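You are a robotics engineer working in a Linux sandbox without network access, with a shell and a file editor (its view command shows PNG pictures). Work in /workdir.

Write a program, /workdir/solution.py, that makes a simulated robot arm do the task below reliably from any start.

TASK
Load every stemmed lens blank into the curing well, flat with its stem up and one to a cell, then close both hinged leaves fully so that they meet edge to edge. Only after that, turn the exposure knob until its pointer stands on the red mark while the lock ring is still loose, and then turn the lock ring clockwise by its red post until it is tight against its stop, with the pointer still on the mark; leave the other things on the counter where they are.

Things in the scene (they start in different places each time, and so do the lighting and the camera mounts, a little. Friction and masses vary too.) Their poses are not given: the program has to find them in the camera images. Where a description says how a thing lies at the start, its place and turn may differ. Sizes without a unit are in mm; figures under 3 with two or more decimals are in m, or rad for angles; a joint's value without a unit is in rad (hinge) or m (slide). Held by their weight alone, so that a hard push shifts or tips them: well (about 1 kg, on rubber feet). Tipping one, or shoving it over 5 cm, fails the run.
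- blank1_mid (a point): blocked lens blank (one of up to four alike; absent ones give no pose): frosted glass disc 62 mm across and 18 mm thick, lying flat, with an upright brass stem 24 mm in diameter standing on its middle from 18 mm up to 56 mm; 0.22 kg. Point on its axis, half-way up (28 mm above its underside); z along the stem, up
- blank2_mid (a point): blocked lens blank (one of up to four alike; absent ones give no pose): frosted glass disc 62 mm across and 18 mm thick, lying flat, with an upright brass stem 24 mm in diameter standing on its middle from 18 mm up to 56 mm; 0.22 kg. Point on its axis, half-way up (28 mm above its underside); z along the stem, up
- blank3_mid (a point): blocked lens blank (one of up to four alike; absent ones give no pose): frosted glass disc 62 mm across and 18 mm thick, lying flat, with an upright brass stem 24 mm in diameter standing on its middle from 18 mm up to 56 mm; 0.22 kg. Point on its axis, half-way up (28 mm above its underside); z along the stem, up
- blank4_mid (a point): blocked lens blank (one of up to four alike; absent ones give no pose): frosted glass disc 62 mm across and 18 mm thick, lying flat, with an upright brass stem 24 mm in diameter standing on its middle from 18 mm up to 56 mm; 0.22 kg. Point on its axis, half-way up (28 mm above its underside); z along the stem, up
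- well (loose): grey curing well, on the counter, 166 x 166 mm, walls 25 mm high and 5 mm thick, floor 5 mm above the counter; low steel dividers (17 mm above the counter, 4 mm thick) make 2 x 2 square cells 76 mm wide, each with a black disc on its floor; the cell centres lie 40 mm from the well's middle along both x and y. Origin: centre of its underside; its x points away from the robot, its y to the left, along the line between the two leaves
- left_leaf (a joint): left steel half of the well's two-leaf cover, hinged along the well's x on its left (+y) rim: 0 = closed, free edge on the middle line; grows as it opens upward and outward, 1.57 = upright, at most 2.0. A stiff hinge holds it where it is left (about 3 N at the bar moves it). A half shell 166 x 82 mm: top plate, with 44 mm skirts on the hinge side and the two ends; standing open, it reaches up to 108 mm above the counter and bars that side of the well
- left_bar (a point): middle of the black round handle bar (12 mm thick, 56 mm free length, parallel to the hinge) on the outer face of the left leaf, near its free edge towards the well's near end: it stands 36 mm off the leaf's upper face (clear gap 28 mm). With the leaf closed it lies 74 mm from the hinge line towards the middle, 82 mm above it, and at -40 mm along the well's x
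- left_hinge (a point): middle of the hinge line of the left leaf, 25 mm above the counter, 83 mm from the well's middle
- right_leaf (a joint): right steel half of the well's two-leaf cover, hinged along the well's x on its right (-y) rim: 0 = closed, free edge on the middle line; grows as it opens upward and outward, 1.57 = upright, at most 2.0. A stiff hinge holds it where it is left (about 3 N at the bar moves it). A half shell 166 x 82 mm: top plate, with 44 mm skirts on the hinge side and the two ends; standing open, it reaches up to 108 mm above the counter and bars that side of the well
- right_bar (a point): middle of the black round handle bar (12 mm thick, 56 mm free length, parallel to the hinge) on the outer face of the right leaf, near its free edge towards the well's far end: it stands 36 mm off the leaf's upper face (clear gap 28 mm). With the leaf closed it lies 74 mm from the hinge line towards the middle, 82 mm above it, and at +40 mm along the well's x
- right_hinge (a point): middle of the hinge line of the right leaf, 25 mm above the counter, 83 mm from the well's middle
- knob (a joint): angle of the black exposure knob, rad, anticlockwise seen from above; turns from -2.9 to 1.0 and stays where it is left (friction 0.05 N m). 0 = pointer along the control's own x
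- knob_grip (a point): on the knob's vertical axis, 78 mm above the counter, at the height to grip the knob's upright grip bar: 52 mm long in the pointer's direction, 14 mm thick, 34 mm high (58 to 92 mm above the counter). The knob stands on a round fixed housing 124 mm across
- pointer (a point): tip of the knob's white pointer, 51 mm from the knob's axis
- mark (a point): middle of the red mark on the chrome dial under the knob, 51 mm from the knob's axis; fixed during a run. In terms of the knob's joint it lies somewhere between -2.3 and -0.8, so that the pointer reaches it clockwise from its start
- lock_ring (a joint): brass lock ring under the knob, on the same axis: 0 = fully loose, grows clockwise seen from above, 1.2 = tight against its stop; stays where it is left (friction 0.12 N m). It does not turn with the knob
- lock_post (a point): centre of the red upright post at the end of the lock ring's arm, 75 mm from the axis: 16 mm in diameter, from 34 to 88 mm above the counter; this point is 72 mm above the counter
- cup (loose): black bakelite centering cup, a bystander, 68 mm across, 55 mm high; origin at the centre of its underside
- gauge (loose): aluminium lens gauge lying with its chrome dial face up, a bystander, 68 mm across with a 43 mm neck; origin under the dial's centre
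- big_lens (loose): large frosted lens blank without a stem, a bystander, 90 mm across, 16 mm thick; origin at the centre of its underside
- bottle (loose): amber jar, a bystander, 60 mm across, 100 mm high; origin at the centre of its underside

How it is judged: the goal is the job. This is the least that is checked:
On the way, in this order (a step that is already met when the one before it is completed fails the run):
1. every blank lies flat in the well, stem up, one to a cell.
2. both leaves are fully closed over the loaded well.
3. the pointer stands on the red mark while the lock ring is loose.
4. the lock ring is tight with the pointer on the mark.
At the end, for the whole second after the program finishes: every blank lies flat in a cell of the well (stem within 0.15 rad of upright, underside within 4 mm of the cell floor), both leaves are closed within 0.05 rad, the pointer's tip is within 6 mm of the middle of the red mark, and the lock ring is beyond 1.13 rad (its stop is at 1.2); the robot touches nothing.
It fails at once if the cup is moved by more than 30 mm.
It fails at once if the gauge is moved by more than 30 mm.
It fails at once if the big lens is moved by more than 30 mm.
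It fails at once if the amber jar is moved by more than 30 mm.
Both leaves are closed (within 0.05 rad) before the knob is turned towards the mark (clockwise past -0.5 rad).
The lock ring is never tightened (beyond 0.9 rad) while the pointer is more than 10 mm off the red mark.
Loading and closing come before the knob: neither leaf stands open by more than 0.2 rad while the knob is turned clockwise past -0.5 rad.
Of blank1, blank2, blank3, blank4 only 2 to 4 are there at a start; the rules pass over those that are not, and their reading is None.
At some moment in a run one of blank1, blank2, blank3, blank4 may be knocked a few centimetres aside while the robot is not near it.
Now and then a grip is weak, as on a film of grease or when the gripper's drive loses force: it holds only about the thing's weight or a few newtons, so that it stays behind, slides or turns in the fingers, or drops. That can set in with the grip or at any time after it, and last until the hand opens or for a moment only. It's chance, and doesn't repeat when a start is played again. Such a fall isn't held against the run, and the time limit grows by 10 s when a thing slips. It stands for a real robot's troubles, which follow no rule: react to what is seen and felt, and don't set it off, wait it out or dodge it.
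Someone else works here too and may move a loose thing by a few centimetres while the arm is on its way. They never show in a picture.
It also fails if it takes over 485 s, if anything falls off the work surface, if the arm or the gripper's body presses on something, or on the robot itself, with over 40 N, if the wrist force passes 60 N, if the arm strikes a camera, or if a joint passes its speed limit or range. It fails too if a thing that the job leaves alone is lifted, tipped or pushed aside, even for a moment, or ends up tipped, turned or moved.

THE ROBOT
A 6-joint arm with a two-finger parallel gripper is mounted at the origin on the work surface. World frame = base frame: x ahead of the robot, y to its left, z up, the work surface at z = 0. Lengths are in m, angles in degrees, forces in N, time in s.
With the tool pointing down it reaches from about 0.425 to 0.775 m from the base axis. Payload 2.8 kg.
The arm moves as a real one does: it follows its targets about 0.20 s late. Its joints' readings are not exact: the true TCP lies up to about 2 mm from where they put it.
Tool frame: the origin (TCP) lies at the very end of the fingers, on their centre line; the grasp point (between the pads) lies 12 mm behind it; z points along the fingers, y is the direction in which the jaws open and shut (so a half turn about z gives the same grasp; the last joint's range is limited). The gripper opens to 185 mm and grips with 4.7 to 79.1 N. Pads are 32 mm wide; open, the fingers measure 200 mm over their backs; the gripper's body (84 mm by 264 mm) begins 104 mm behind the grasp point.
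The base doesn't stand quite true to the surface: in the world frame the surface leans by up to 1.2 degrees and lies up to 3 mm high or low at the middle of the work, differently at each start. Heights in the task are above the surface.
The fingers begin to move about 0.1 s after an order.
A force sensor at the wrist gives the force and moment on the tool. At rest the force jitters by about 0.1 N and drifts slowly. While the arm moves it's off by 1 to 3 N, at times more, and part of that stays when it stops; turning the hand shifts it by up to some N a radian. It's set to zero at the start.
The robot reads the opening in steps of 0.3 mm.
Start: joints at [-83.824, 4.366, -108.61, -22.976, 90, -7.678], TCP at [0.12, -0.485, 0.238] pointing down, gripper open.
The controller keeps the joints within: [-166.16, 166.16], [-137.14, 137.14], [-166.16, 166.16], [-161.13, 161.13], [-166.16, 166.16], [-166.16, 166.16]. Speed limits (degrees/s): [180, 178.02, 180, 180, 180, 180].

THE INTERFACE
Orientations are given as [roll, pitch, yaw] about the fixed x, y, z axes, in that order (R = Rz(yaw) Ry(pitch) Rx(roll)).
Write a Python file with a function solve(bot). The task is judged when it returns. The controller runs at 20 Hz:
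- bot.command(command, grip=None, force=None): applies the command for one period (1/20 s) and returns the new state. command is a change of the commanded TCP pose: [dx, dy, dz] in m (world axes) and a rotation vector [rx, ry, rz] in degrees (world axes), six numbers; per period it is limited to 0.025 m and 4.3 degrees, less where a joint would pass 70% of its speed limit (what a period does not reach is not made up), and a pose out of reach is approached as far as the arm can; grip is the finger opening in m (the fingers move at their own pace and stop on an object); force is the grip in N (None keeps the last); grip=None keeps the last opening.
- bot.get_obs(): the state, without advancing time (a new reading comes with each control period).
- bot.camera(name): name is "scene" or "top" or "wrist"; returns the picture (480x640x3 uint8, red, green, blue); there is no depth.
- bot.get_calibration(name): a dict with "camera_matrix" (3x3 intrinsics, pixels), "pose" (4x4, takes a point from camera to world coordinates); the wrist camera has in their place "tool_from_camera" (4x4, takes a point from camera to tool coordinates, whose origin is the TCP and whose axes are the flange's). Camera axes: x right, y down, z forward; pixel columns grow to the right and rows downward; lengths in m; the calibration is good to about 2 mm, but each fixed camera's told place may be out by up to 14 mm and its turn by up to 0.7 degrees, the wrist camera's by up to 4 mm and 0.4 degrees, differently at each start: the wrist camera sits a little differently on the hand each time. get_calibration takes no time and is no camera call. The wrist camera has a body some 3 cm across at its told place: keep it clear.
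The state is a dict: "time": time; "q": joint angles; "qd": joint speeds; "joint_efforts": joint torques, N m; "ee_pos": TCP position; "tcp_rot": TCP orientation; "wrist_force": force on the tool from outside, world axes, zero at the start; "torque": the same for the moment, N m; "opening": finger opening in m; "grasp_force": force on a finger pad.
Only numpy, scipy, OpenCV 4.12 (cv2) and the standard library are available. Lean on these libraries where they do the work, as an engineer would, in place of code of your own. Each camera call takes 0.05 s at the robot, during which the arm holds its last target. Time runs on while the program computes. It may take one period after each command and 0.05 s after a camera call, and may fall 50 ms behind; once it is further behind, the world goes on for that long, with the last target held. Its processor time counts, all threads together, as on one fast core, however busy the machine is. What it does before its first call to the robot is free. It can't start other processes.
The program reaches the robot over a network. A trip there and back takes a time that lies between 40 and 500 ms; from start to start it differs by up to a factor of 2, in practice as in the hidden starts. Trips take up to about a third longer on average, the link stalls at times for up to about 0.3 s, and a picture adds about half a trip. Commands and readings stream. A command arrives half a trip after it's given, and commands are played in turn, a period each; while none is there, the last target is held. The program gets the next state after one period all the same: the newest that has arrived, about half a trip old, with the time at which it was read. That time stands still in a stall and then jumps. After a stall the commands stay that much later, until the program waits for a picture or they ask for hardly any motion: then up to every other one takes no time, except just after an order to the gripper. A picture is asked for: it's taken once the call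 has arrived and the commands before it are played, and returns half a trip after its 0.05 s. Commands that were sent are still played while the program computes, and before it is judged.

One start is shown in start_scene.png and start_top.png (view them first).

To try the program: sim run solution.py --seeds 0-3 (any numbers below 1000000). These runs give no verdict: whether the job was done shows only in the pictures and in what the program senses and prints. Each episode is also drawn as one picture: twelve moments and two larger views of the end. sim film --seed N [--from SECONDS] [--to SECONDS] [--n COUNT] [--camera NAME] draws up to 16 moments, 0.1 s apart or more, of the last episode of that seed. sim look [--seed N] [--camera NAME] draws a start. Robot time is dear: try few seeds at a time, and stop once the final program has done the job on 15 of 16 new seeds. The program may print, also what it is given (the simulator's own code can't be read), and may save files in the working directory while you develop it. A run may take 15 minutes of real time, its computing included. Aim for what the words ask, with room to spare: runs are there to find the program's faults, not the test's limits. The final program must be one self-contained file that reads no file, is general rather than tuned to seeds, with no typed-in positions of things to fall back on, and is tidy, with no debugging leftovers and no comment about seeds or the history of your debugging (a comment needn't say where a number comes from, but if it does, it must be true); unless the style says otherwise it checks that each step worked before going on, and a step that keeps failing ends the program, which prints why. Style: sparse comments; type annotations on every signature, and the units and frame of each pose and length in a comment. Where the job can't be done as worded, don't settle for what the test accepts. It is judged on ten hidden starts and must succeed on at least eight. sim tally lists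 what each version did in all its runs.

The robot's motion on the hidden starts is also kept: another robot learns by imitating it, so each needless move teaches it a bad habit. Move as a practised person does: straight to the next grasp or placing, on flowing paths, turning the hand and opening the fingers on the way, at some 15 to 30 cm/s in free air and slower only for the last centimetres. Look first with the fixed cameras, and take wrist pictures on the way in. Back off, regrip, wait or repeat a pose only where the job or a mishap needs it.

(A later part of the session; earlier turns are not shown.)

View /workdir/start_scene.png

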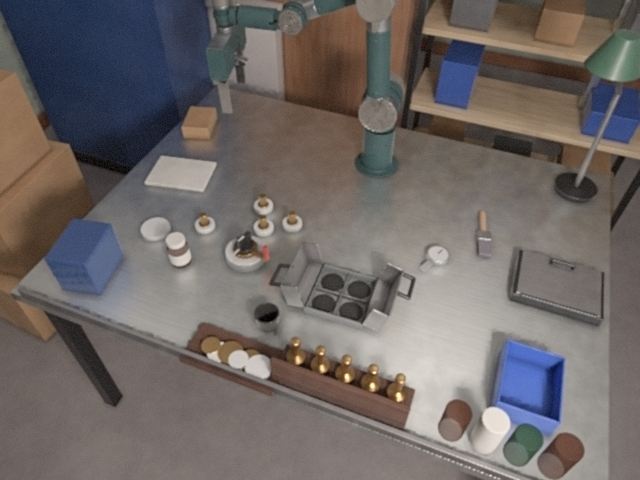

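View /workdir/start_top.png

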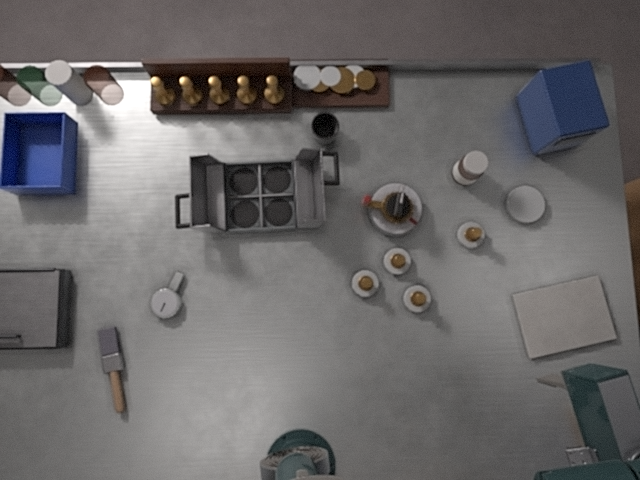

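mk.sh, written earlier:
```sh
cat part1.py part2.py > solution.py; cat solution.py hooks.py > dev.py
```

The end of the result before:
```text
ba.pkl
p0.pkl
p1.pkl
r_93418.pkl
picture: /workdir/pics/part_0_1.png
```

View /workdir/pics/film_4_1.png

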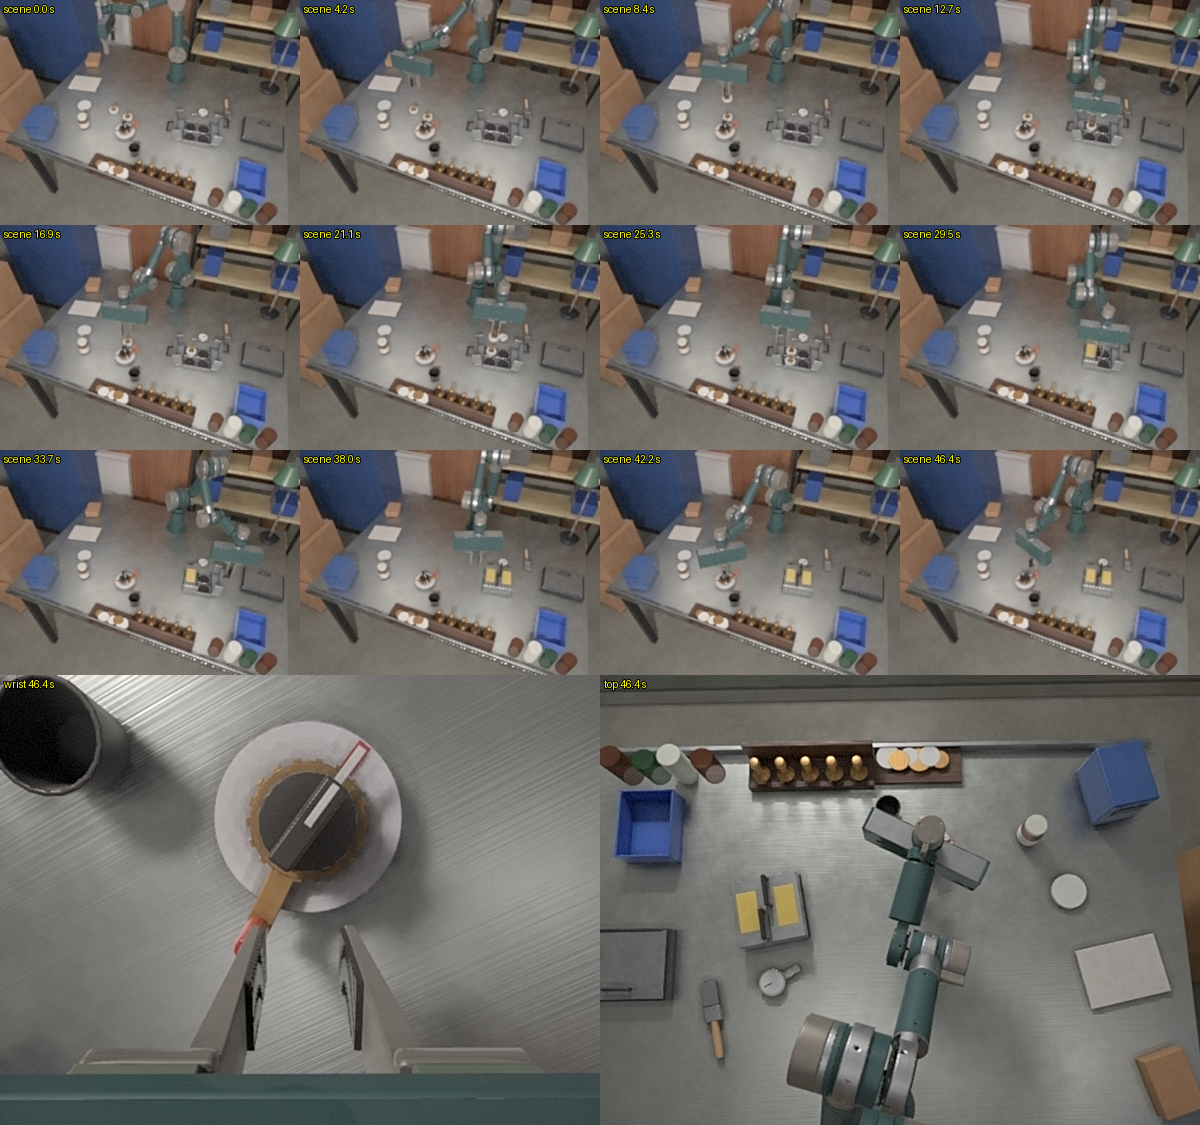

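```bash
cd /workdir; cat > ed.py <<'E'
class F:
    def __init__(s,p): s.p=p; s.s=open(p).read()
    def rep(s,a,b):
        assert a in s.s,a
        s.s=s.s.replace(a,b)
    def between(s,a,b,new):
        i=s.s.index(a);j=s.s.index(b,i);s.s=s.s[:i]+new+s.s[j:]
    def save(s): open(s.p,'w').write(s.s)
E
python3 - <<'E'
from ed import F
f=F('part1.py')
f.between('def control_parts','def find_loose_blanks','''def brightest(view: View, channel: int, centre: Array, radii: Numbers, angles: Array) -> float:
    """The world heading, among angles, at which a channel is highest at radii (m) from a world point (m)."""
    spokes = np.column_stack([np.cos(angles), np.sin(angles), 0 * angles])
    values = np.mean([view.value(channel, centre + radius * spokes) for radius in radii], axis=0)
    return float(angles[gaussian_filter1d(values, 3).argmax()])


def seen_pointer(view: View, axis: Array) -> float:
    return brightest(view, GREY, axis + STRIPE_H * UP, np.linspace(0.010, 0.022, 5), np.arange(-3.4, 3.4, 0.02))


def seen_post(view: View, axis: Array, low: float, high: float) -> float:
    return brightest(view, RED, axis + (POST_H - 0.005) * UP, (0.071, 0.075, 0.079), np.arange(low, high, 0.02))


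def find_axis(view: View, near: Array, shifts: Array, counter: Counter) -> Array:
    """World point (m) where the knob's axis meets the counter, at one of the shifts (m) from near."""
    def rims(values: Array) -> Array:
        return placed(frame(values, counter.lean()), CONTROL_RIMS)

    near = np.array([near[0], near[1], counter.height(near)])
    axis = near + shifts[view.match(placed(frame(near), CONTROL_OUTLINE), shifts).argmax()]
    return view.fit(rims, axis, (0.005, 0.005, counter.doubt(axis)), (3, 2)).values


def fit_control(view: View, guess: Control, sigma: Numbers, counter: Counter) -> Control:
    def model(values: Array) -> Array:
        parts = zip((0, *values[3:]), (CONTROL_RIMS, POINTER_EDGES, MARK_EDGES, POST_EDGES))
        return np.vstack([placed(frame(values[:3], counter.lean() @ rot(z=angle)), edges) for angle, edges in parts])

    fit = view.fit(model, guess, sigma, (6, 3, 2))
    if fit.support < 0.3:
        raise Failure("the knob's unit is not in view")
    return Control(*fit.values)


def find_control(view: View, counter: Counter) -> Control:
    """Find the knob's unit in a picture of the whole counter."""
    middle = np.array([*counter.MIDDLE, 0.0])
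    axis = find_axis(view, middle, workspace(0.004) - middle, counter)
    post = seen_post(view, axis, -0.2, 2 * np.pi + 0.2)
    mark = brightest(view, RED, axis + DIAL_H * UP, (0.049, 0.053, 0.057), post - np.arange(0.7, 5.6, 0.02))
    return fit_control(view, Control(*axis, seen_pointer(view, axis), mark, post),
                       (0.002, 0.002, 0.002, 0.1, 0.1, 0.1), counter)


''')
f.between('def find_loose_blanks','    """World positions','def find_loose_blanks(view: View, control: Control) -> list[Array]:\n')
f.rep("if spot[0] > 0 and REACH[0] - 0.08 < gap(spot, (0, 0)) < REACH[1] + 0.02:","if spot[0] > 0 and REACH[0] - 0.08 < gap(spot, (0, 0)) < REACH[1] + 0.02 and gap(spot, control) > POST_ARM:")
f.save()
f=F('part2.py')
f.between('        middle = np.array([*Counter','        self.count =','''        self.control = find_control(view, self.counter)
        self.loose = find_loose_blanks(view, self.control)  # world positions (m) of the blanks still to load
''')
f.rep("find_loose_blanks(self.arm.top_view())","find_loose_blanks(self.arm.top_view(), self.control)")
f.rep('''        self.control = find_control(view, np.array(self.control[:3]), grid(0.04, 0.04, 0.002), self.counter)
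''','''        axis = find_axis(view, np.array(self.control[:3]), grid(0.04, 0.04, 0.002), self.counter)
        guess = Control(*axis, seen_pointer(view, axis), self.control.mark, self.control.post)
        self.control = fit_control(view, guess, (0.005, 0.005, self.counter.doubt(axis), 0.1, 0.05, 0.05), self.counter)
''')
f.between('    def reread_control','    def pointer_error','''    def reread_control(self, view: View, post: float | None = None) -> None:
        """Update the pointer and the mark and, given a guess of its heading, the post."""
        known = self.control
        guess = known._replace(pointer=seen_pointer(view, np.array(known[:3])), post=post or known.post)
        seen = fit_control(view, guess, (0.003, 0.003, 0.002, 0.1, 0.03, 0.05), self.counter)
        self.control = known._replace(pointer=seen.pointer, mark=seen.mark, post=seen.post if post else known.post)

''')
f.rep('''            self.reread_control(self.arm.look())
            pressing''','''            view = self.arm.look()
            self.reread_control(view, seen_post(view, np.array(self.control[:3]), loose - RING_TRAVEL - 0.2, loose + 0.2))
            pressing''')
f.rep("Stop(at_z(grasp, grasp[2] + 0.015))","Stop(at_z(grasp, grasp[2] + 0.02))")
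f.save()
f=F('hooks.py')
f.rep("except Exception: print","except BaseException: print")
f.save()
f=F('show.py')
f.rep("while len(outs)%4","outs=outs[int(sys.argv[2]):] if len(sys.argv)>2 else outs\nwhile len(outs)%4")
f.rep("cv2.imwrite('m.png',np.vstack([np.hstack(outs[i:i+4]) for i in range(0,len(outs),4)]))","cv2.imwrite('m.png',cv2.resize(np.vstack([np.hstack(outs[i:i+4]) for i in range(0,len(outs),4)]),None,fx=.7,fy=.7,interpolation=cv2.INTER_AREA))")
f.save()
E
sh mk.sh; rm m.png m2.png; sim run dev.py --seeds 1; python3 show.py $(ls -t data/r_*|head -1)
```

```text
seed 1: ran (52.25 s, 0.84 s of it while the program computed)
  peaks (forces smoothed over 0.04 s; joint_speed as a share of its limit): {'wrist_N': 17.93, 'joint_speed': 0.42}; upsets: ['blank4 knocked at 41.4 s']
  printed:
    done: 2 blanks loaded, leaves closed, pointer on the mark, ring tight
    data/r_19030.pkl
seed 1 drawn, picture: /workdir/pics/film_5_1.png
1 run
#0 wrist __init__ t=0.51 [ 0.1197 -0.4853  0.2382] yaw -76.1 open 0.1847 qd 0.3 [0.1 0.2 0.3]
       calibrate_wrist [-0.0019 -0.0021 -0.0016 -0.0031] 1.00
#1 top __init__ t=1.23 [ 0.1197 -0.4853  0.2382] yaw -76.1 open 0.1847 qd 0.2 [-0. -0. -0.]
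#2 wrist hover t=5.18 [ 0.4865 -0.2687  0.1359] yaw 9.0 open 0.0440 qd 0.2 [0.9 4.9 0.3]
       fit_blank [ 0.4968 -0.2905 -0.0037 -0.0012  0.0029] 0.62
#3 wrist load_blank t=10.77 [0.4472 0.2474 0.165 ] yaw 9.0 open 0.0237 qd 0.2 [ 1.   4.8 -1.9]
       held_blank [-0.0014 -0.0516] 0.82
       fitted [ 0.4903  0.2757 -0.0022  0.1604  1.641   1.8622] 0.67
       fitted [ 0.4903  0.2757 -0.0022  0.1606  1.6433  1.8639] 0.67
#4 wrist hover t=15.74 [ 0.5134 -0.1546  0.1327] yaw 9.2 open 0.0440 qd 0.3 [ 0.9  5.  -0.1]
       fit_blank [ 0.5238 -0.1772 -0.0034 -0.001   0.0031] 0.75
#5 wrist load_blank t=20.87 [0.4572 0.2293 0.1629] yaw 9.2 open 0.0237 qd 0.2 [ 0.9  4.5 -1.8]
       held_blank [ 0.0005 -0.0382] 0.79
       fitted [ 0.4904  0.2756 -0.0021  0.1631  1.6451  1.8508] 0.66
       fitted [ 0.4904  0.2756 -0.0019  0.1643  1.6573  1.8487] 0.66
#6 wrist hover t=25.11 [0.5084 0.1673 0.1329] yaw 9.4 open 0.0440 qd 0.1 [1.1 4.9 0.1]
       fitted [ 0.4909  0.2741 -0.0011  0.1664  1.674   1.7998] 0.74
       fitted [ 0.491   0.274  -0.001   0.1681  1.6879  1.7758] 0.73
       fit_blank [ 0.456   0.2295  0.0037  0.0012 -0.0002] 0.84
       fit_blank [0.5362 0.2427 0.0033 0.0007 0.0005] 0.66
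#7 wrist hover t=31.46 [0.4134 0.3725 0.1336] yaw 9.6 open 0.0399 qd 0.1 [1.  4.9 0.3]
       fitted [ 0.4887  0.2799 -0.0026  0.1742  1.657   0.0283] 0.59
       fitted [ 0.4887  0.2801 -0.0019  0.1708  1.6405  0.0264] 0.63
#8 wrist close_leaves t=36.20 [0.4492 0.2733 0.085 ] yaw 9.8 open 0.0399 qd 0.2 [0.7 4.9 0.3]
       fitted [ 0.4888  0.2796 -0.0024  0.1623 -0.0238  0.0368] 0.49
#9 wrist hover t=39.84 [ 0.6152 -0.1357  0.1326] yaw 44.8 open 0.0399 qd 0.2 [-0.8  6.4  0.2]
       find_axis [ 0.6444 -0.14   -0.0051] 0.81
       fit_control [ 0.6444 -0.14   -0.0054  0.7947 -1.1233  2.2906] 0.73
#10 wrist set_knob t=44.30 [ 0.6447 -0.1388  0.0625] yaw -64.2 open 0.0399 qd 0.5 [0.5 0.6 0.2]
       fit_control [ 0.6445 -0.1382 -0.0066 -1.0801 -1.125   2.2906] 0.72
#11 wrist tighten_ring t=49.25 [ 0.675  -0.0717  0.0594] yaw -116.9 open 0.0431 qd 0.2 [-17.8  -4.8   7. ]
       fit_control [ 0.6458 -0.1379 -0.0065 -1.0838 -1.119   1.3427] 0.60
```

View /workdir/m.png

View /workdir/m2.png

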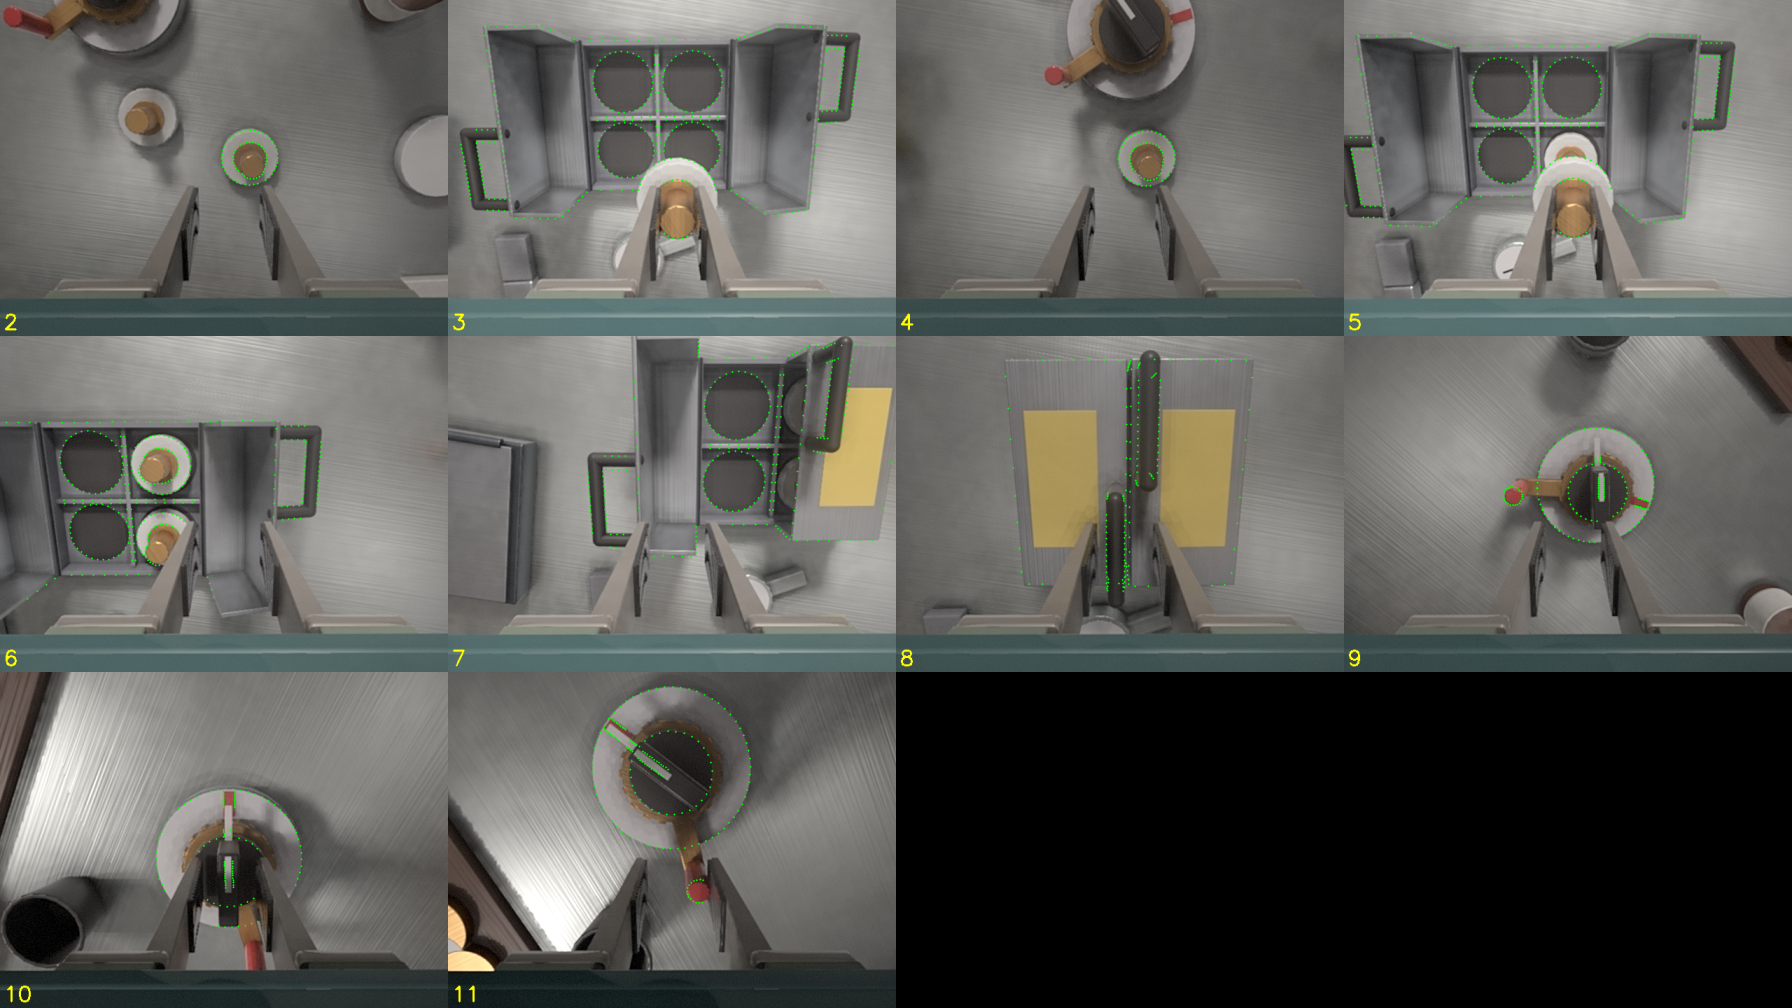

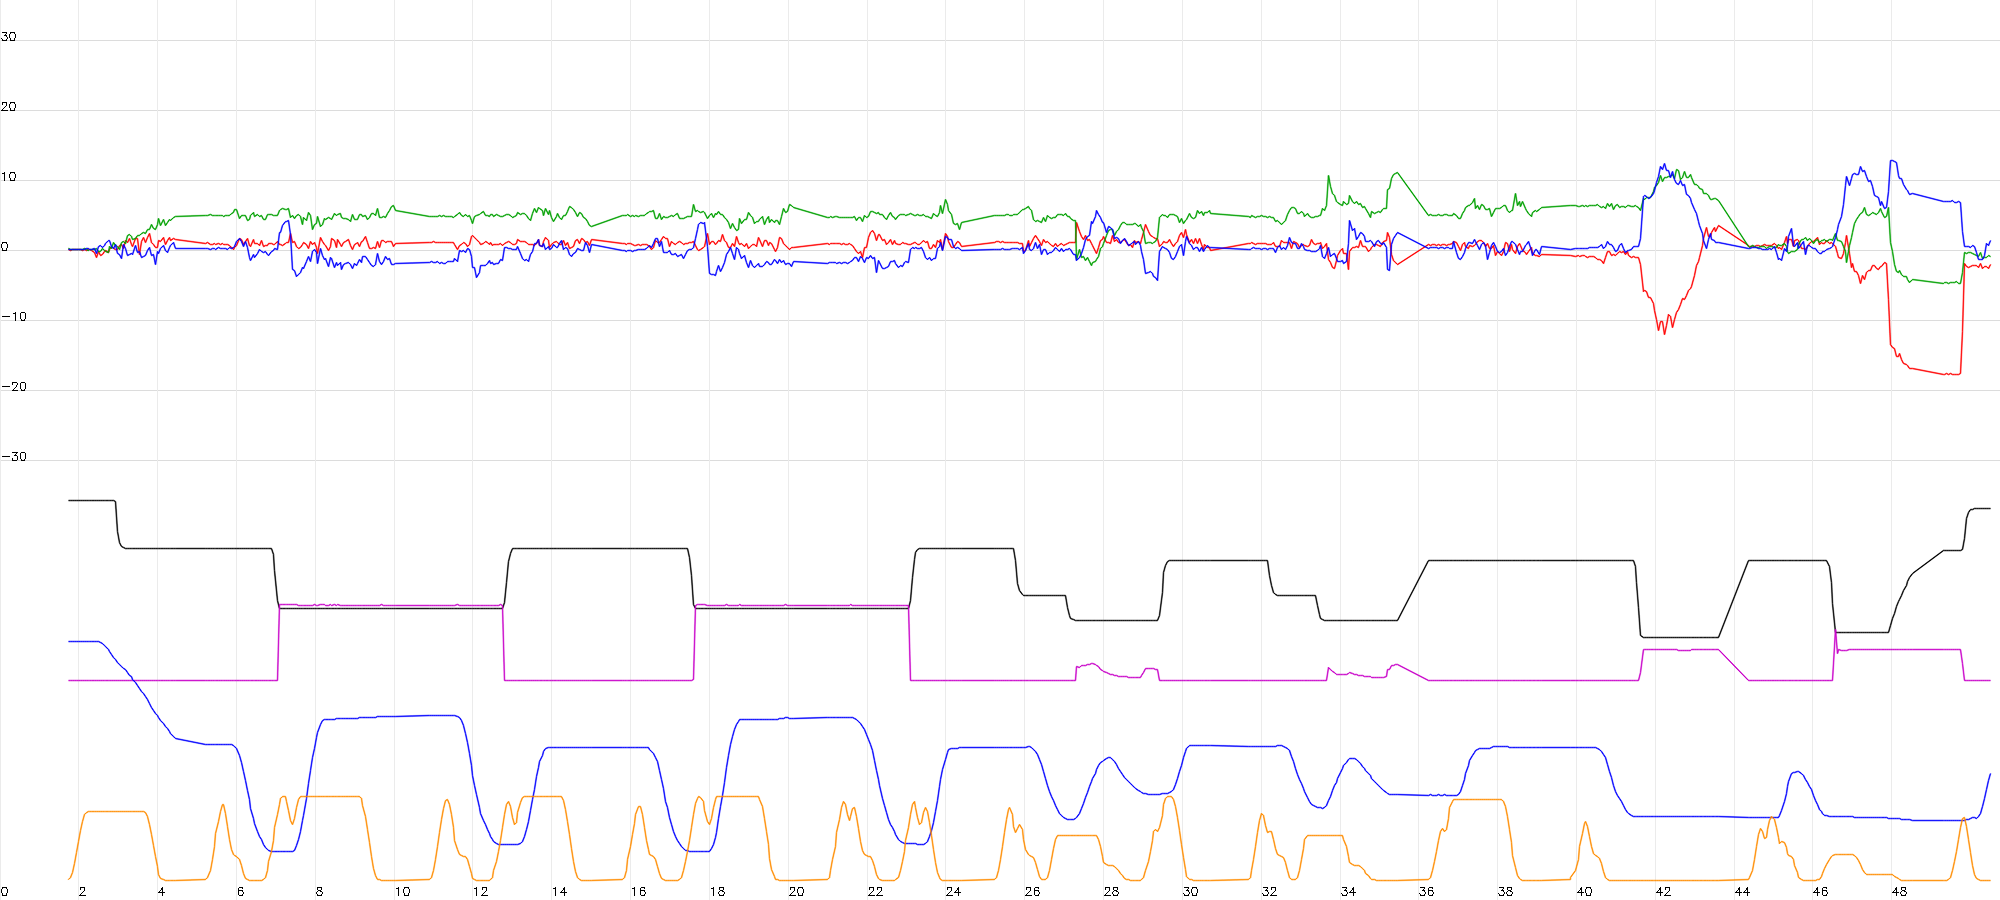

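```bash
cd /workdir; cat > t6.py <<'E'
from solution import *
import pickle,sys
np.set_printoptions(precision=1,suppress=True,linewidth=200)
R=pickle.load(open(sys.argv[1],'rb'));L=R['log']
ids=[i for i,s in enumerate(R['shots']) if s[3]=='hover' and any(f[0]==i and f[1]=='fitted' for f in R['fits'])]
for i,side in zip(ids,(-1,1)):
    x=[f for f in R['fits'] if f[0]==i and f[1]=='fitted'][-1][2];w=Well(x,Counter());t0=R['shots'][i][2]['time'];F0=R['shots'][i][2]['wrist_force'];print(side,x[4:]*100)
    for l in L[::2]:
        o=l[2]
        if t0<o['time']<t0+4.6 and o['opening']<.027:
            p=apply(np.linalg.inv(w.pose),o['ee_pos']);yin=.083-side*p[1]-(o['opening']/2-.006);r=np.hypot(.074,.082)
            pol=np.arccos(np.clip(yin/r,-1,1));print('%.2f th %.3f depth %.1f x %.1f'%(o['time'],pol-np.arctan2(82,74),1e3*(.025+r*np.sin(pol)-p[2]),p[0]*1e3),(o['wrist_force']-F0)@w.pose[:3,:3],o['opening'])
outs=[]
for i in ids+[ids[-1]+1,ids[-1]+3]:
    im=cv2.resize(R['shots'][i][1][...,::-1],None,fx=2,fy=2,interpolation=cv2.INTER_CUBIC)
    f=[f for f in R['fits'] if f[0]==i and f[1] in('fitted','fit_control')][-1]
    for u in f[4][f[5]]: cv2.circle(im,tuple((u*2+1).astype(int).tolist()),1,(0,255,0),-1)
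    outs.append(im[:800,280:1280])
cv2.imwrite('m.png',np.vstack([np.hstack(outs[:2]),np.hstack(outs[2:4])]))
E
python3 t6.py data/r_19030.pkl
```

View /workdir/m.png

```text
-1 [168.8 177.6]
27.13 th 1.897 depth 7.1 x 40.3 [-0.1 -0.2  0. ] 0.021528
27.23 th 1.868 depth 10.1 x 40.3 [-0.2 -0.8 -0.8] 0.02028
27.32 th 1.787 depth 16.3 x 37.8 [ 1.7 -6.7 -1.6] 0.019968
27.43 th 1.665 depth 18.6 x 37.0 [-0.2 -6.  -0.6] 0.019968
27.53 th 1.542 depth 17.8 x 37.8 [-0.1 -6.6  1.4] 0.019968
27.63 th 1.417 depth 16.5 x 38.4 [-0.8 -6.6  1.9] 0.019968
27.73 th 1.302 depth 15.2 x 38.7 [-1.6 -6.6  3.6] 0.019968
27.82 th 1.173 depth 13.8 x 39.0 [-2.7 -5.9  5.5] 0.019968
27.93 th 1.030 depth 12.6 x 39.4 [-0.6 -4.7  4.6] 0.019968
28.01 th 0.927 depth 12.6 x 39.5 [ 0.1 -4.1  3.8] 0.019968
28.13 th 0.750 depth 11.6 x 40.0 [-0.5 -2.1  3.3] 0.019968
28.23 th 0.608 depth 12.7 x 39.8 [ 0.5 -2.2  2.8] 0.019968
28.32 th 0.486 depth 15.7 x 38.7 [-0.1 -2.4  1.7] 0.019968
28.43 th 0.348 depth 17.9 x 38.7 [-0.3 -1.5  0.8] 0.019968
28.53 th 0.245 depth 19.0 x 38.8 [ 0.1 -1.1  1.6] 0.019968
28.62 th 0.175 depth 19.6 x 38.9 [-0.7 -1.2  0.5] 0.019968
28.73 th 0.119 depth 19.8 x 39.2 [-0.9 -1.1  0.9] 0.019968
28.82 th 0.077 depth 20.0 x 39.5 [-0.3 -1.1  0.6] 0.019968
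28.93 th 0.028 depth 19.7 x 39.6 [-0.5 -1.3  0.6] 0.019968
29.01 th 0.002 depth 19.3 x 39.5 [ 1.  -2.5 -1.5] 0.019968
29.13 th -0.022 depth 18.6 x 39.4 [ 0.9 -4.1 -3.3] 0.019968
29.23 th -0.032 depth 17.9 x 39.4 [ 0.  -4.  -3.6] 0.019968
29.31 th -0.037 depth 17.5 x 39.4 [-0.1 -3.7 -4. ] 0.019968
29.43 th -0.035 depth 17.5 x 39.5 [-0.6 -0.2 -0.3] 0.021528
1 [164.1   2.6]
33.42 th 1.739 depth 9.6 x -40.0 [-0.2  0.  -0.4] 0.02496
33.51 th 1.701 depth 13.4 x -40.2 [-0.   0.1  0.3] 0.020592
33.62 th 1.666 depth 16.5 x -41.6 [-0.4  0.9 -1.5] 0.019968
33.72 th 1.581 depth 17.2 x -41.5 [-1.4  6.1 -0. ] 0.019968
33.82 th 1.465 depth 16.3 x -41.3 [-2.9  3.7 -1. ] 0.019968
33.90 th 1.358 depth 15.4 x -40.9 [-2.1  2.5 -1.5] 0.019968
34.02 th 1.209 depth 13.6 x -40.2 [-0.8  1.8 -1.9] 0.019968
34.10 th 1.099 depth 12.3 x -40.0 [-1.1  2.3 -2.2] 0.019968
34.22 th 0.944 depth 11.1 x -39.8 [-3.5  2.5  0.7] 0.019968
34.32 th 0.806 depth 11.7 x -40.2 [-0.4  2.2  2.5] 0.019968
34.42 th 0.671 depth 13.1 x -40.2 [-0.2  2.2  1.2] 0.019968
34.52 th 0.537 depth 15.0 x -40.3 [0.6 1.7 2.1] 0.019968
34.62 th 0.407 depth 16.5 x -40.3 [-0.3  1.5  1.6] 0.019968
34.72 th 0.287 depth 16.2 x -40.2 [-1.2  0.5  0.9] 0.019968
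34.81 th 0.199 depth 16.4 x -40.0 [-0.5  0.7  0.9] 0.019968
34.92 th 0.128 depth 17.6 x -40.0 [-0.2  0.6  0.9] 0.019968
35.02 th 0.079 depth 18.6 x -40.1 [-0.5  0.5  0.7] 0.019968
35.10 th 0.043 depth 19.1 x -40.2 [0.3 1.  0.8] 0.019968
35.22 th -0.003 depth 18.6 x -40.4 [ 2.1  3.4 -3. ] 0.019968
35.32 th -0.026 depth 17.8 x -40.5 [-0.7  5.6  0.5] 0.019968
35.40 th -0.034 depth 17.3 x -40.4 [-1.8  6.5  1.7] 0.019968
```

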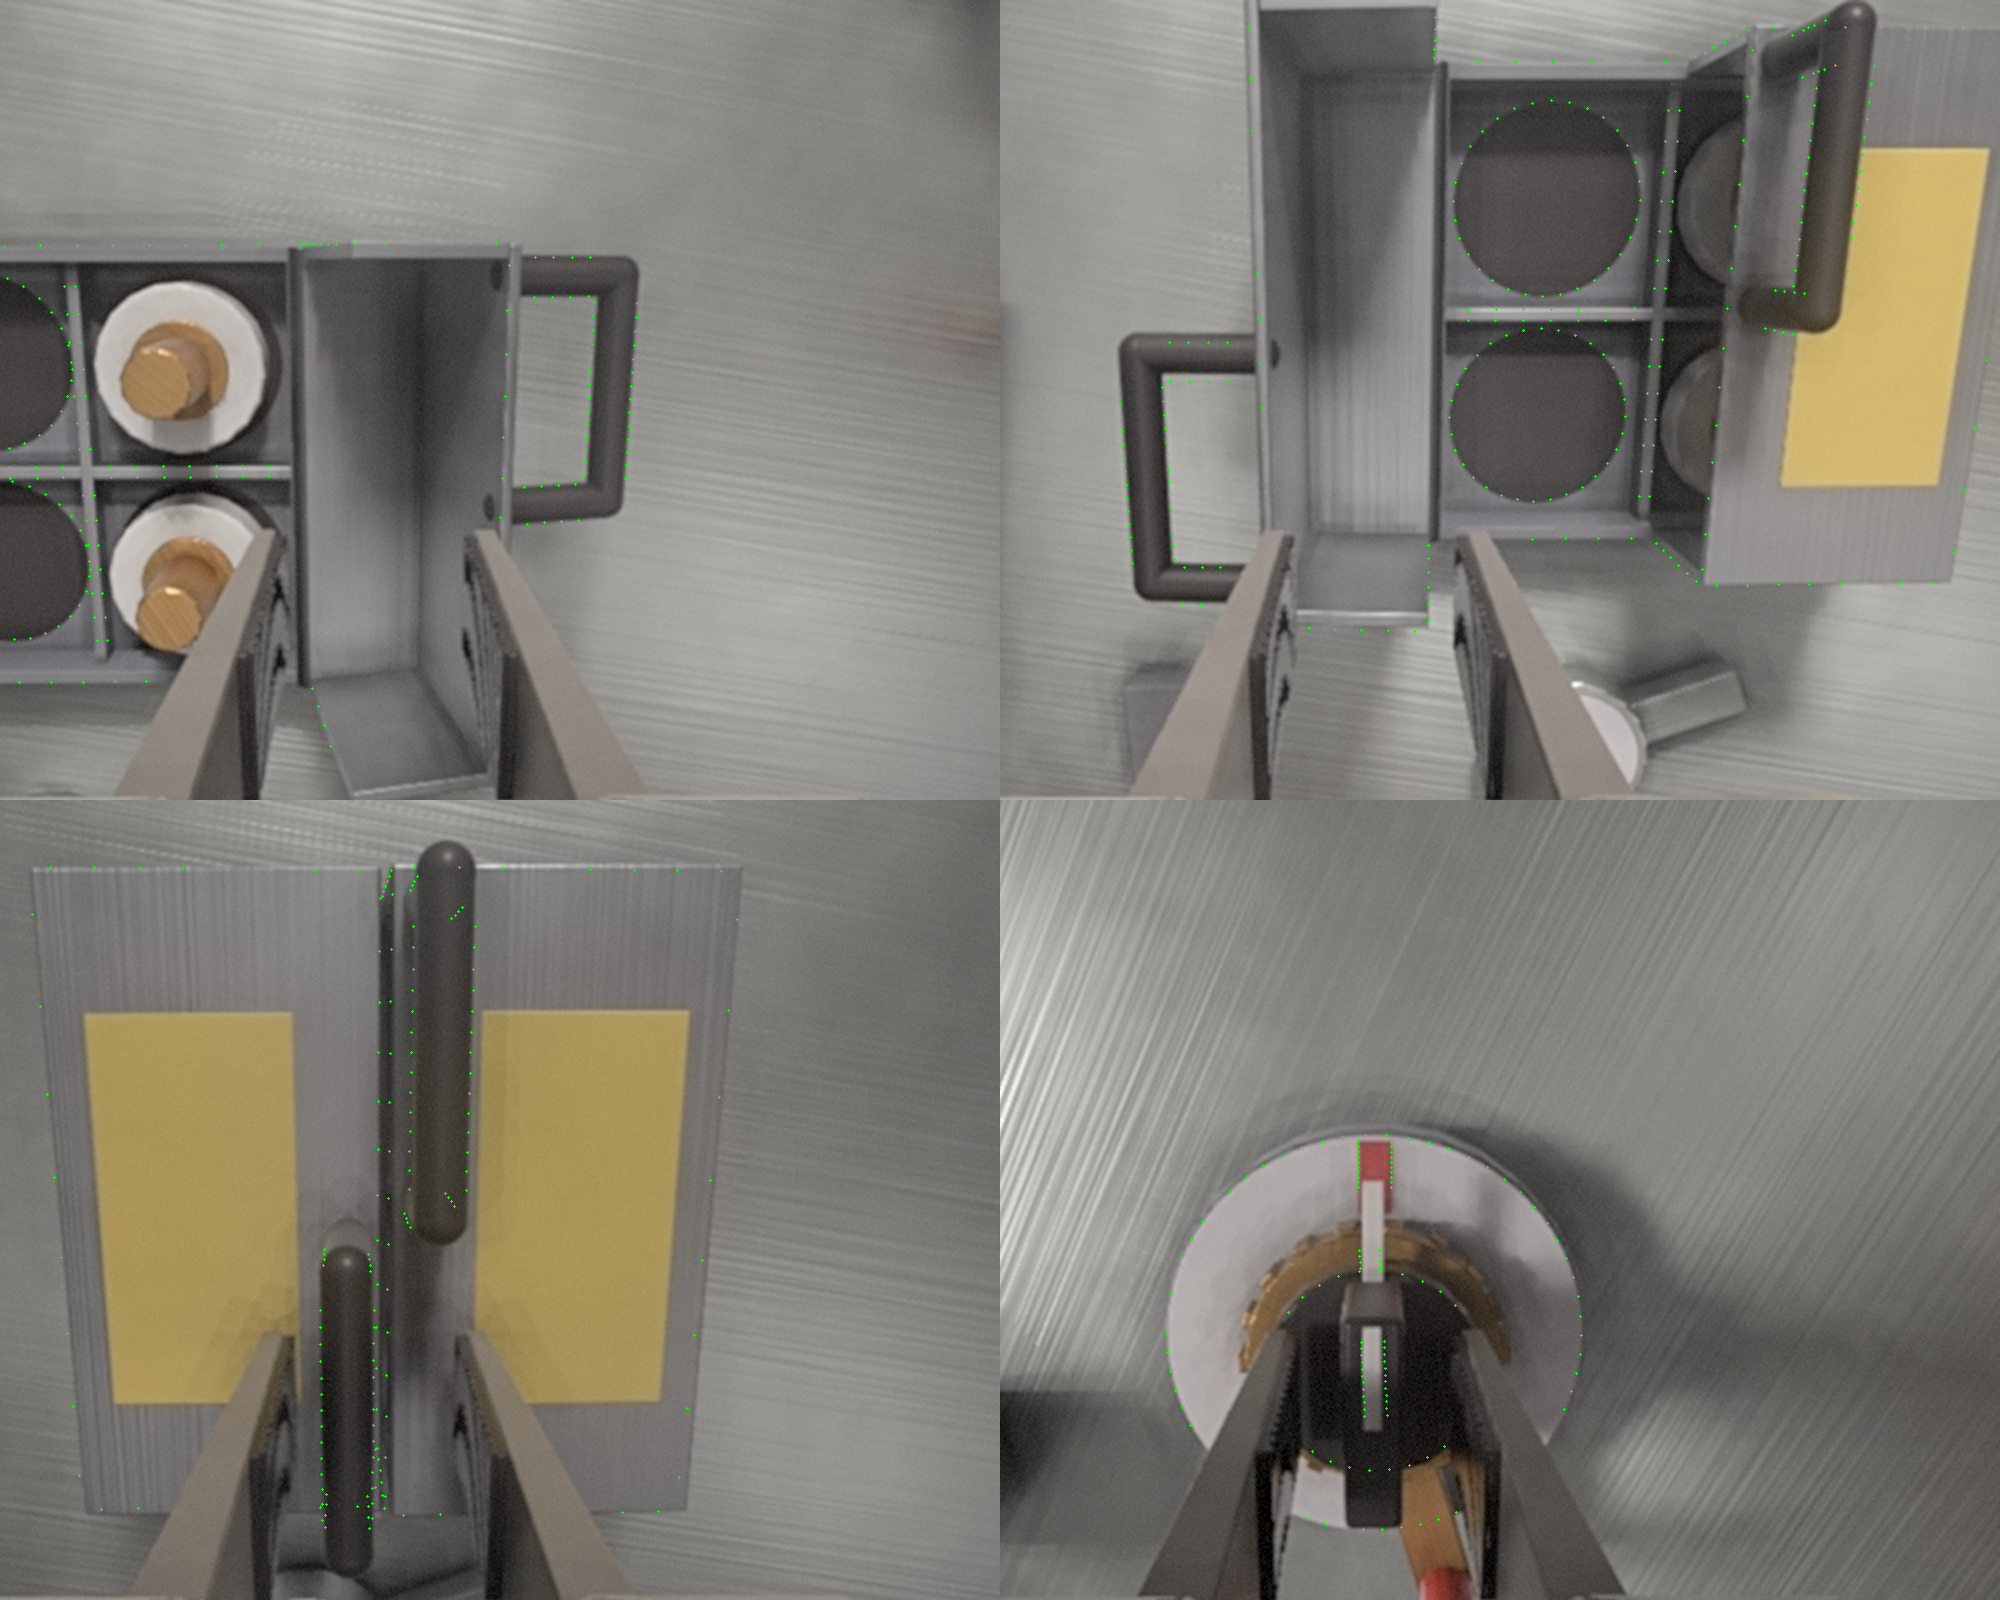

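```bash
cd /workdir; python3 - <<'E'
from ed import F
f=F('part1.py')
f.rep('''    def lean(self) -> Array:
        return rot(self.plane[2], -self.plane[1])

''','')
f.rep('''"""The well; values are its world x, y, z (m) and yaw, then the left and the right leaf's angle."""''','''"""The well; values are its world x, y, z (m), yaw, left and right leaf angle, and lean about world x and y."""''')
f.rep('''    def __init__(self, values: Numbers, counter: Counter) -> None:
        self.values, self.counter = np.array(values, float), counter
''','''    def __init__(self, values: Numbers) -> None:
        self.values = np.array(values, float)
''')
f.rep("counter.lean() @ rot(z=self.yaw))","rot(*self.values[6:]) @ rot(z=self.yaw))")
f.rep("Well(values, self.counter)","Well(values)")
f.between("    def searched","    def with_seen_leaf",'''    def moved(self, shift: Numbers, turn: float) -> "Well":
        return Well(self.values + (*shift, turn, 0, 0, 0, 0))

    def searched(self, view: View, model: Callable[[Array], Array], shifts: Array, turns: Numbers) -> "Well":
        """This well at whichever world shift (m) and turn fits the picture best."""
        scores = np.array([view.match(model(self.moved((0, 0, 0), turn).values)[::2], shifts) for turn in turns])
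        turn, shift = np.unravel_index(scores.argmax(), scores.shape)
        return self.moved(shifts[shift], turns[turn])

''')
f.between("    def fitted","def workspace",'''    def fitted(self, view: View, filled: set[int], slack: float, doubt: float) -> tuple["Well", float]:
        """The well refined within about slack (m) across and doubt (m) in height, and the fit's support."""
        fit = view.fit(self.model(view, filled), self.values, (slack, slack, doubt, 5 * slack, 0.05, 0.05, LEAN, LEAN))
        return Well(fit.values), fit.support


''')
f.rep("def find_well(view: View, counter: Counter)","def find_well(view: View)")
f.rep('''    middle = np.array([*counter.MIDDLE, 0.0])

    def cells''','''    middle = np.array([*Counter.MIDDLE, 0.0])

    def cells''')
f.rep("Well(values, counter).pose","Well(values).pose")
f.rep("Well((*middle, 0, 1.75, 1.75), counter)","Well((*middle, 0, 1.75, 1.75, 0, 0))")
f.rep("(0.01, 0.01, 0.002, 0.1, 1, 1), (2, 2)).values, counter)","(0.01, 0.01, 0.002, 0.1, 1, 1, 1e-4, 1e-4), (2, 2)).values)")
f.rep('''"""The knob's axis on the counter (world, m) and the world headings of its parts."""''','''"""The knob's axis on the counter (world, m), the world headings of its parts, its lean about world x and y."""''')
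f.between("    post: float\n","CONTROL_RIMS =",'''    post: float
    lean_x: float = 0.0
    lean_y: float = 0.0

    def pose(self, angle: float) -> Array:
        """World pose of the control frame turned to a heading."""
        return frame(self[:3], rot(self.lean_x, self.lean_y) @ rot(z=angle))


''')
f.rep("(0, 0.0025, 0), BRASS, -1, 4)])","(0, 0.0025, 0), BRASS, -1, 4),\n                           strip((0.039, 0, POINTER_H), (0.050, 0, POINTER_H), (0, 0.0025, 0), GREY, 1, 6)])")
f.rep("frame(values, counter.lean()), CONTROL_RIMS","frame(values), CONTROL_RIMS")
f.between("def fit_control","    if fit.support < 0.3",'''def fit_control(view: View, guess: Control, sigma: Numbers) -> Control:
    """Refine a guess; sigma covers its position (m) and its three headings."""
    def model(values: Array) -> Array:
        parts = zip((0, *values[3:6]), (CONTROL_RIMS, POINTER_EDGES, MARK_EDGES, POST_EDGES))
        return np.vstack([placed(Control(*values).pose(angle), edges) for angle, edges in parts])

    fit = view.fit(model, guess, (*sigma, LEAN, LEAN), (6, 3, 2))
''')
f.rep("0.1, 0.1, 0.1), counter)","0.1, 0.1, 0.1))")
f.rep("m from the base axis\n","m from the base axis\nLEAN = 0.008  # rad, typical lean of the counter in a picture\n")
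f.save()
f=F('part2.py')
f.rep("find_well(view, self.counter)","find_well(view)")
f.rep("guess = Well((*self.well.values[:2], self.counter.height(self.well.values), *self.well.values[3:]), self.counter)","guess, doubt = self.well, self.counter.doubt(self.well.values)\n        guess = guess.moved((self.counter.height(guess.values) - guess.values[2]) * UP, 0.0)")
f.rep("well.fitted(view, self.filled)","well.fitted(view, self.filled, 0.01, doubt)")
f.rep("self.filled, 0.003)","self.filled, 0.003, 0.001)")
f.rep("0.1, 0.05, 0.05), self.counter)","0.1, 0.05, 0.05))")
f.rep("0.1, 0.03, 0.05), self.counter)","0.1, 0.03, 0.05))")
f.rep("self.control.point(0, 0, KNOB_GRASP_H, self.counter)","apply(self.control.pose(0), KNOB_GRASP_H * UP)")
f.rep("self.control.point(angle, POST_ARM, KNOB_GRASP_H, self.counter)","apply(self.control.pose(angle), (POST_ARM, 0, KNOB_GRASP_H))")
f.rep("        depth = 0.009 + 0.011 * max((angle - 0.9) / max(start - 0.9, 0.5), (0.9 - angle) / 0.9)\n","        depth = np.interp(angle, (-0.05, 0.15, 0.85, max(start, 1.4)), (0.021, 0.015, 0.008, 0.024))\n")
f.between("            arc = [Stop(self.push_pose","            self.arm.hold(0.2)",'''            done = self.arm.move([Stop(self.push_pose(side, angle, start, lead), 0.14 if angle > 0.1 else 0.05)
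                                  for angle in np.linspace(start, -0.05, int(start / 0.05) + 3)[1:]])
''')
f.rep("0.25 if angle > end + 0.2 else 0.05","0.25 if angle > end + 0.35 else 0.06")
f.rep("> RING_TRAVEL - 0.3","> RING_TRAVEL / 2")
f.save()
E
sh mk.sh; cat > t7.py <<'E'
from solution import *
import pickle,sys
np.set_printoptions(precision=4,suppress=True,linewidth=200)
def mkview(R,i):
    n,im,o,_=R['shots'][i]
    class B:
        def camera(s,n): return im
        def get_obs(s): return o
    a=Arm.__new__(Arm);a.bot=B();a.state=o;a.camera=R['camera'];a.matrix=R['cal']['wrist']['camera_matrix'];a.hold=lambda s:None
    return a.look(),a
if __name__=='__main__':
  for fn,fill in(('data/r_19030.pkl',{3:0,5:1,6:2,7:2,8:2}),('data/r_93418.pkl',{3:0,5:1,7:2,8:3,9:3,10:3})):
    R=pickle.load(open(fn,'rb'));lean=(0,0)
    for i,n in fill.items():
        x=[f for f in R['fits'] if f[0]==i and f[1]=='fitted'][-1][2];v,a=mkview(R,i);w=Well((*x[:6],*lean))
        for _ in range(2): w,s=w.fitted(v,set(range(n)),.01,.002)
        lean=w.values[6:];print(i,w.values,round(s,2))
    for i in range(len(R['shots'])):
        fs=[f for f in R['fits'] if f[0]==i and f[1]=='fit_control']
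        if fs and i>1: print(i,np.array(fit_control(mkview(R,i)[0],Control(*fs[-1][2]),(.003,.003,.003,.1,.05,.05))))
E
python3 t7.py
```

```text
3 [ 0.4901  0.2756 -0.0019  0.1605  1.5986  1.8525 -0.005   0.0174] 0.72
5 [ 0.4902  0.2754 -0.0018  0.163   1.632   1.8418  0.0007  0.0192] 0.74
6 [ 0.4906  0.274  -0.0012  0.1623  1.6443  1.7711  0.003   0.0166] 0.81
7 [ 0.4882  0.28   -0.002   0.1667  1.6376  0.0306 -0.0045  0.0204] 0.71
8 [ 0.4885  0.2783 -0.0021  0.1716 -0.0106  0.0449 -0.0048  0.0225] 0.67
9 [ 0.6442 -0.14   -0.0055  0.8197 -1.1215  2.2913  0.0024  0.0045]
10 [ 0.6443 -0.1382 -0.0066 -1.1146 -1.1256  2.2906 -0.001   0.008 ]
11 [ 0.6457 -0.1381 -0.0066 -1.1137 -1.12    1.3414 -0.0038  0.0033]
3 [ 0.5164  0.2721  0.0041 -0.176   1.5923  1.821   0.0083  0.0065] 0.73
5 [ 0.516   0.2724  0.0046 -0.1762  1.5902  1.8119  0.0142  0.0048] 0.74
7 [ 0.5162  0.2728  0.0049 -0.177   1.5874  1.811   0.0154  0.0062] 0.74
8 [ 0.5163  0.2693  0.0047 -0.1751  1.6458  1.8081  0.0148 -0.0015] 0.83
9 [ 0.5159  0.2835  0.0033 -0.1629  1.6247  0.0413  0.0245  0.0024] 0.66
10 [ 0.5139  0.2808  0.0074 -0.1536 -0.0287  0.084   0.0261  0.0111] 0.46
12 [ 0.5483 -0.0784 -0.0052  0.7115 -2.1158  2.2884  0.0093  0.0028]
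13 [ 0.5485 -0.0756 -0.0022  0.4913 -2.1114  2.2594  0.0102  0.0046]
14 [ 0.5481 -0.0759 -0.003   0.4961 -2.1137  2.2856  0.012   0.001 ]
15 [ 0.5512 -0.0746 -0.0027 -2.112  -2.1217  2.266  -0.0037 -0.0049]
16 [ 0.5507 -0.0742 -0.0023 -2.1151 -2.1187  1.1472  0.0011 -0.0003]
17 [ 0.5508 -0.074  -0.0025 -2.1149 -2.1163  1.1601  0.008   0.0014]
18 [ 0.5507 -0.0741 -0.0024 -2.1169 -2.1194  1.1566  0.0083  0.0008]
19 [ 0.5507 -0.0741 -0.0024 -2.1136 -2.1144  1.1602  0.0069  0.0026]
```

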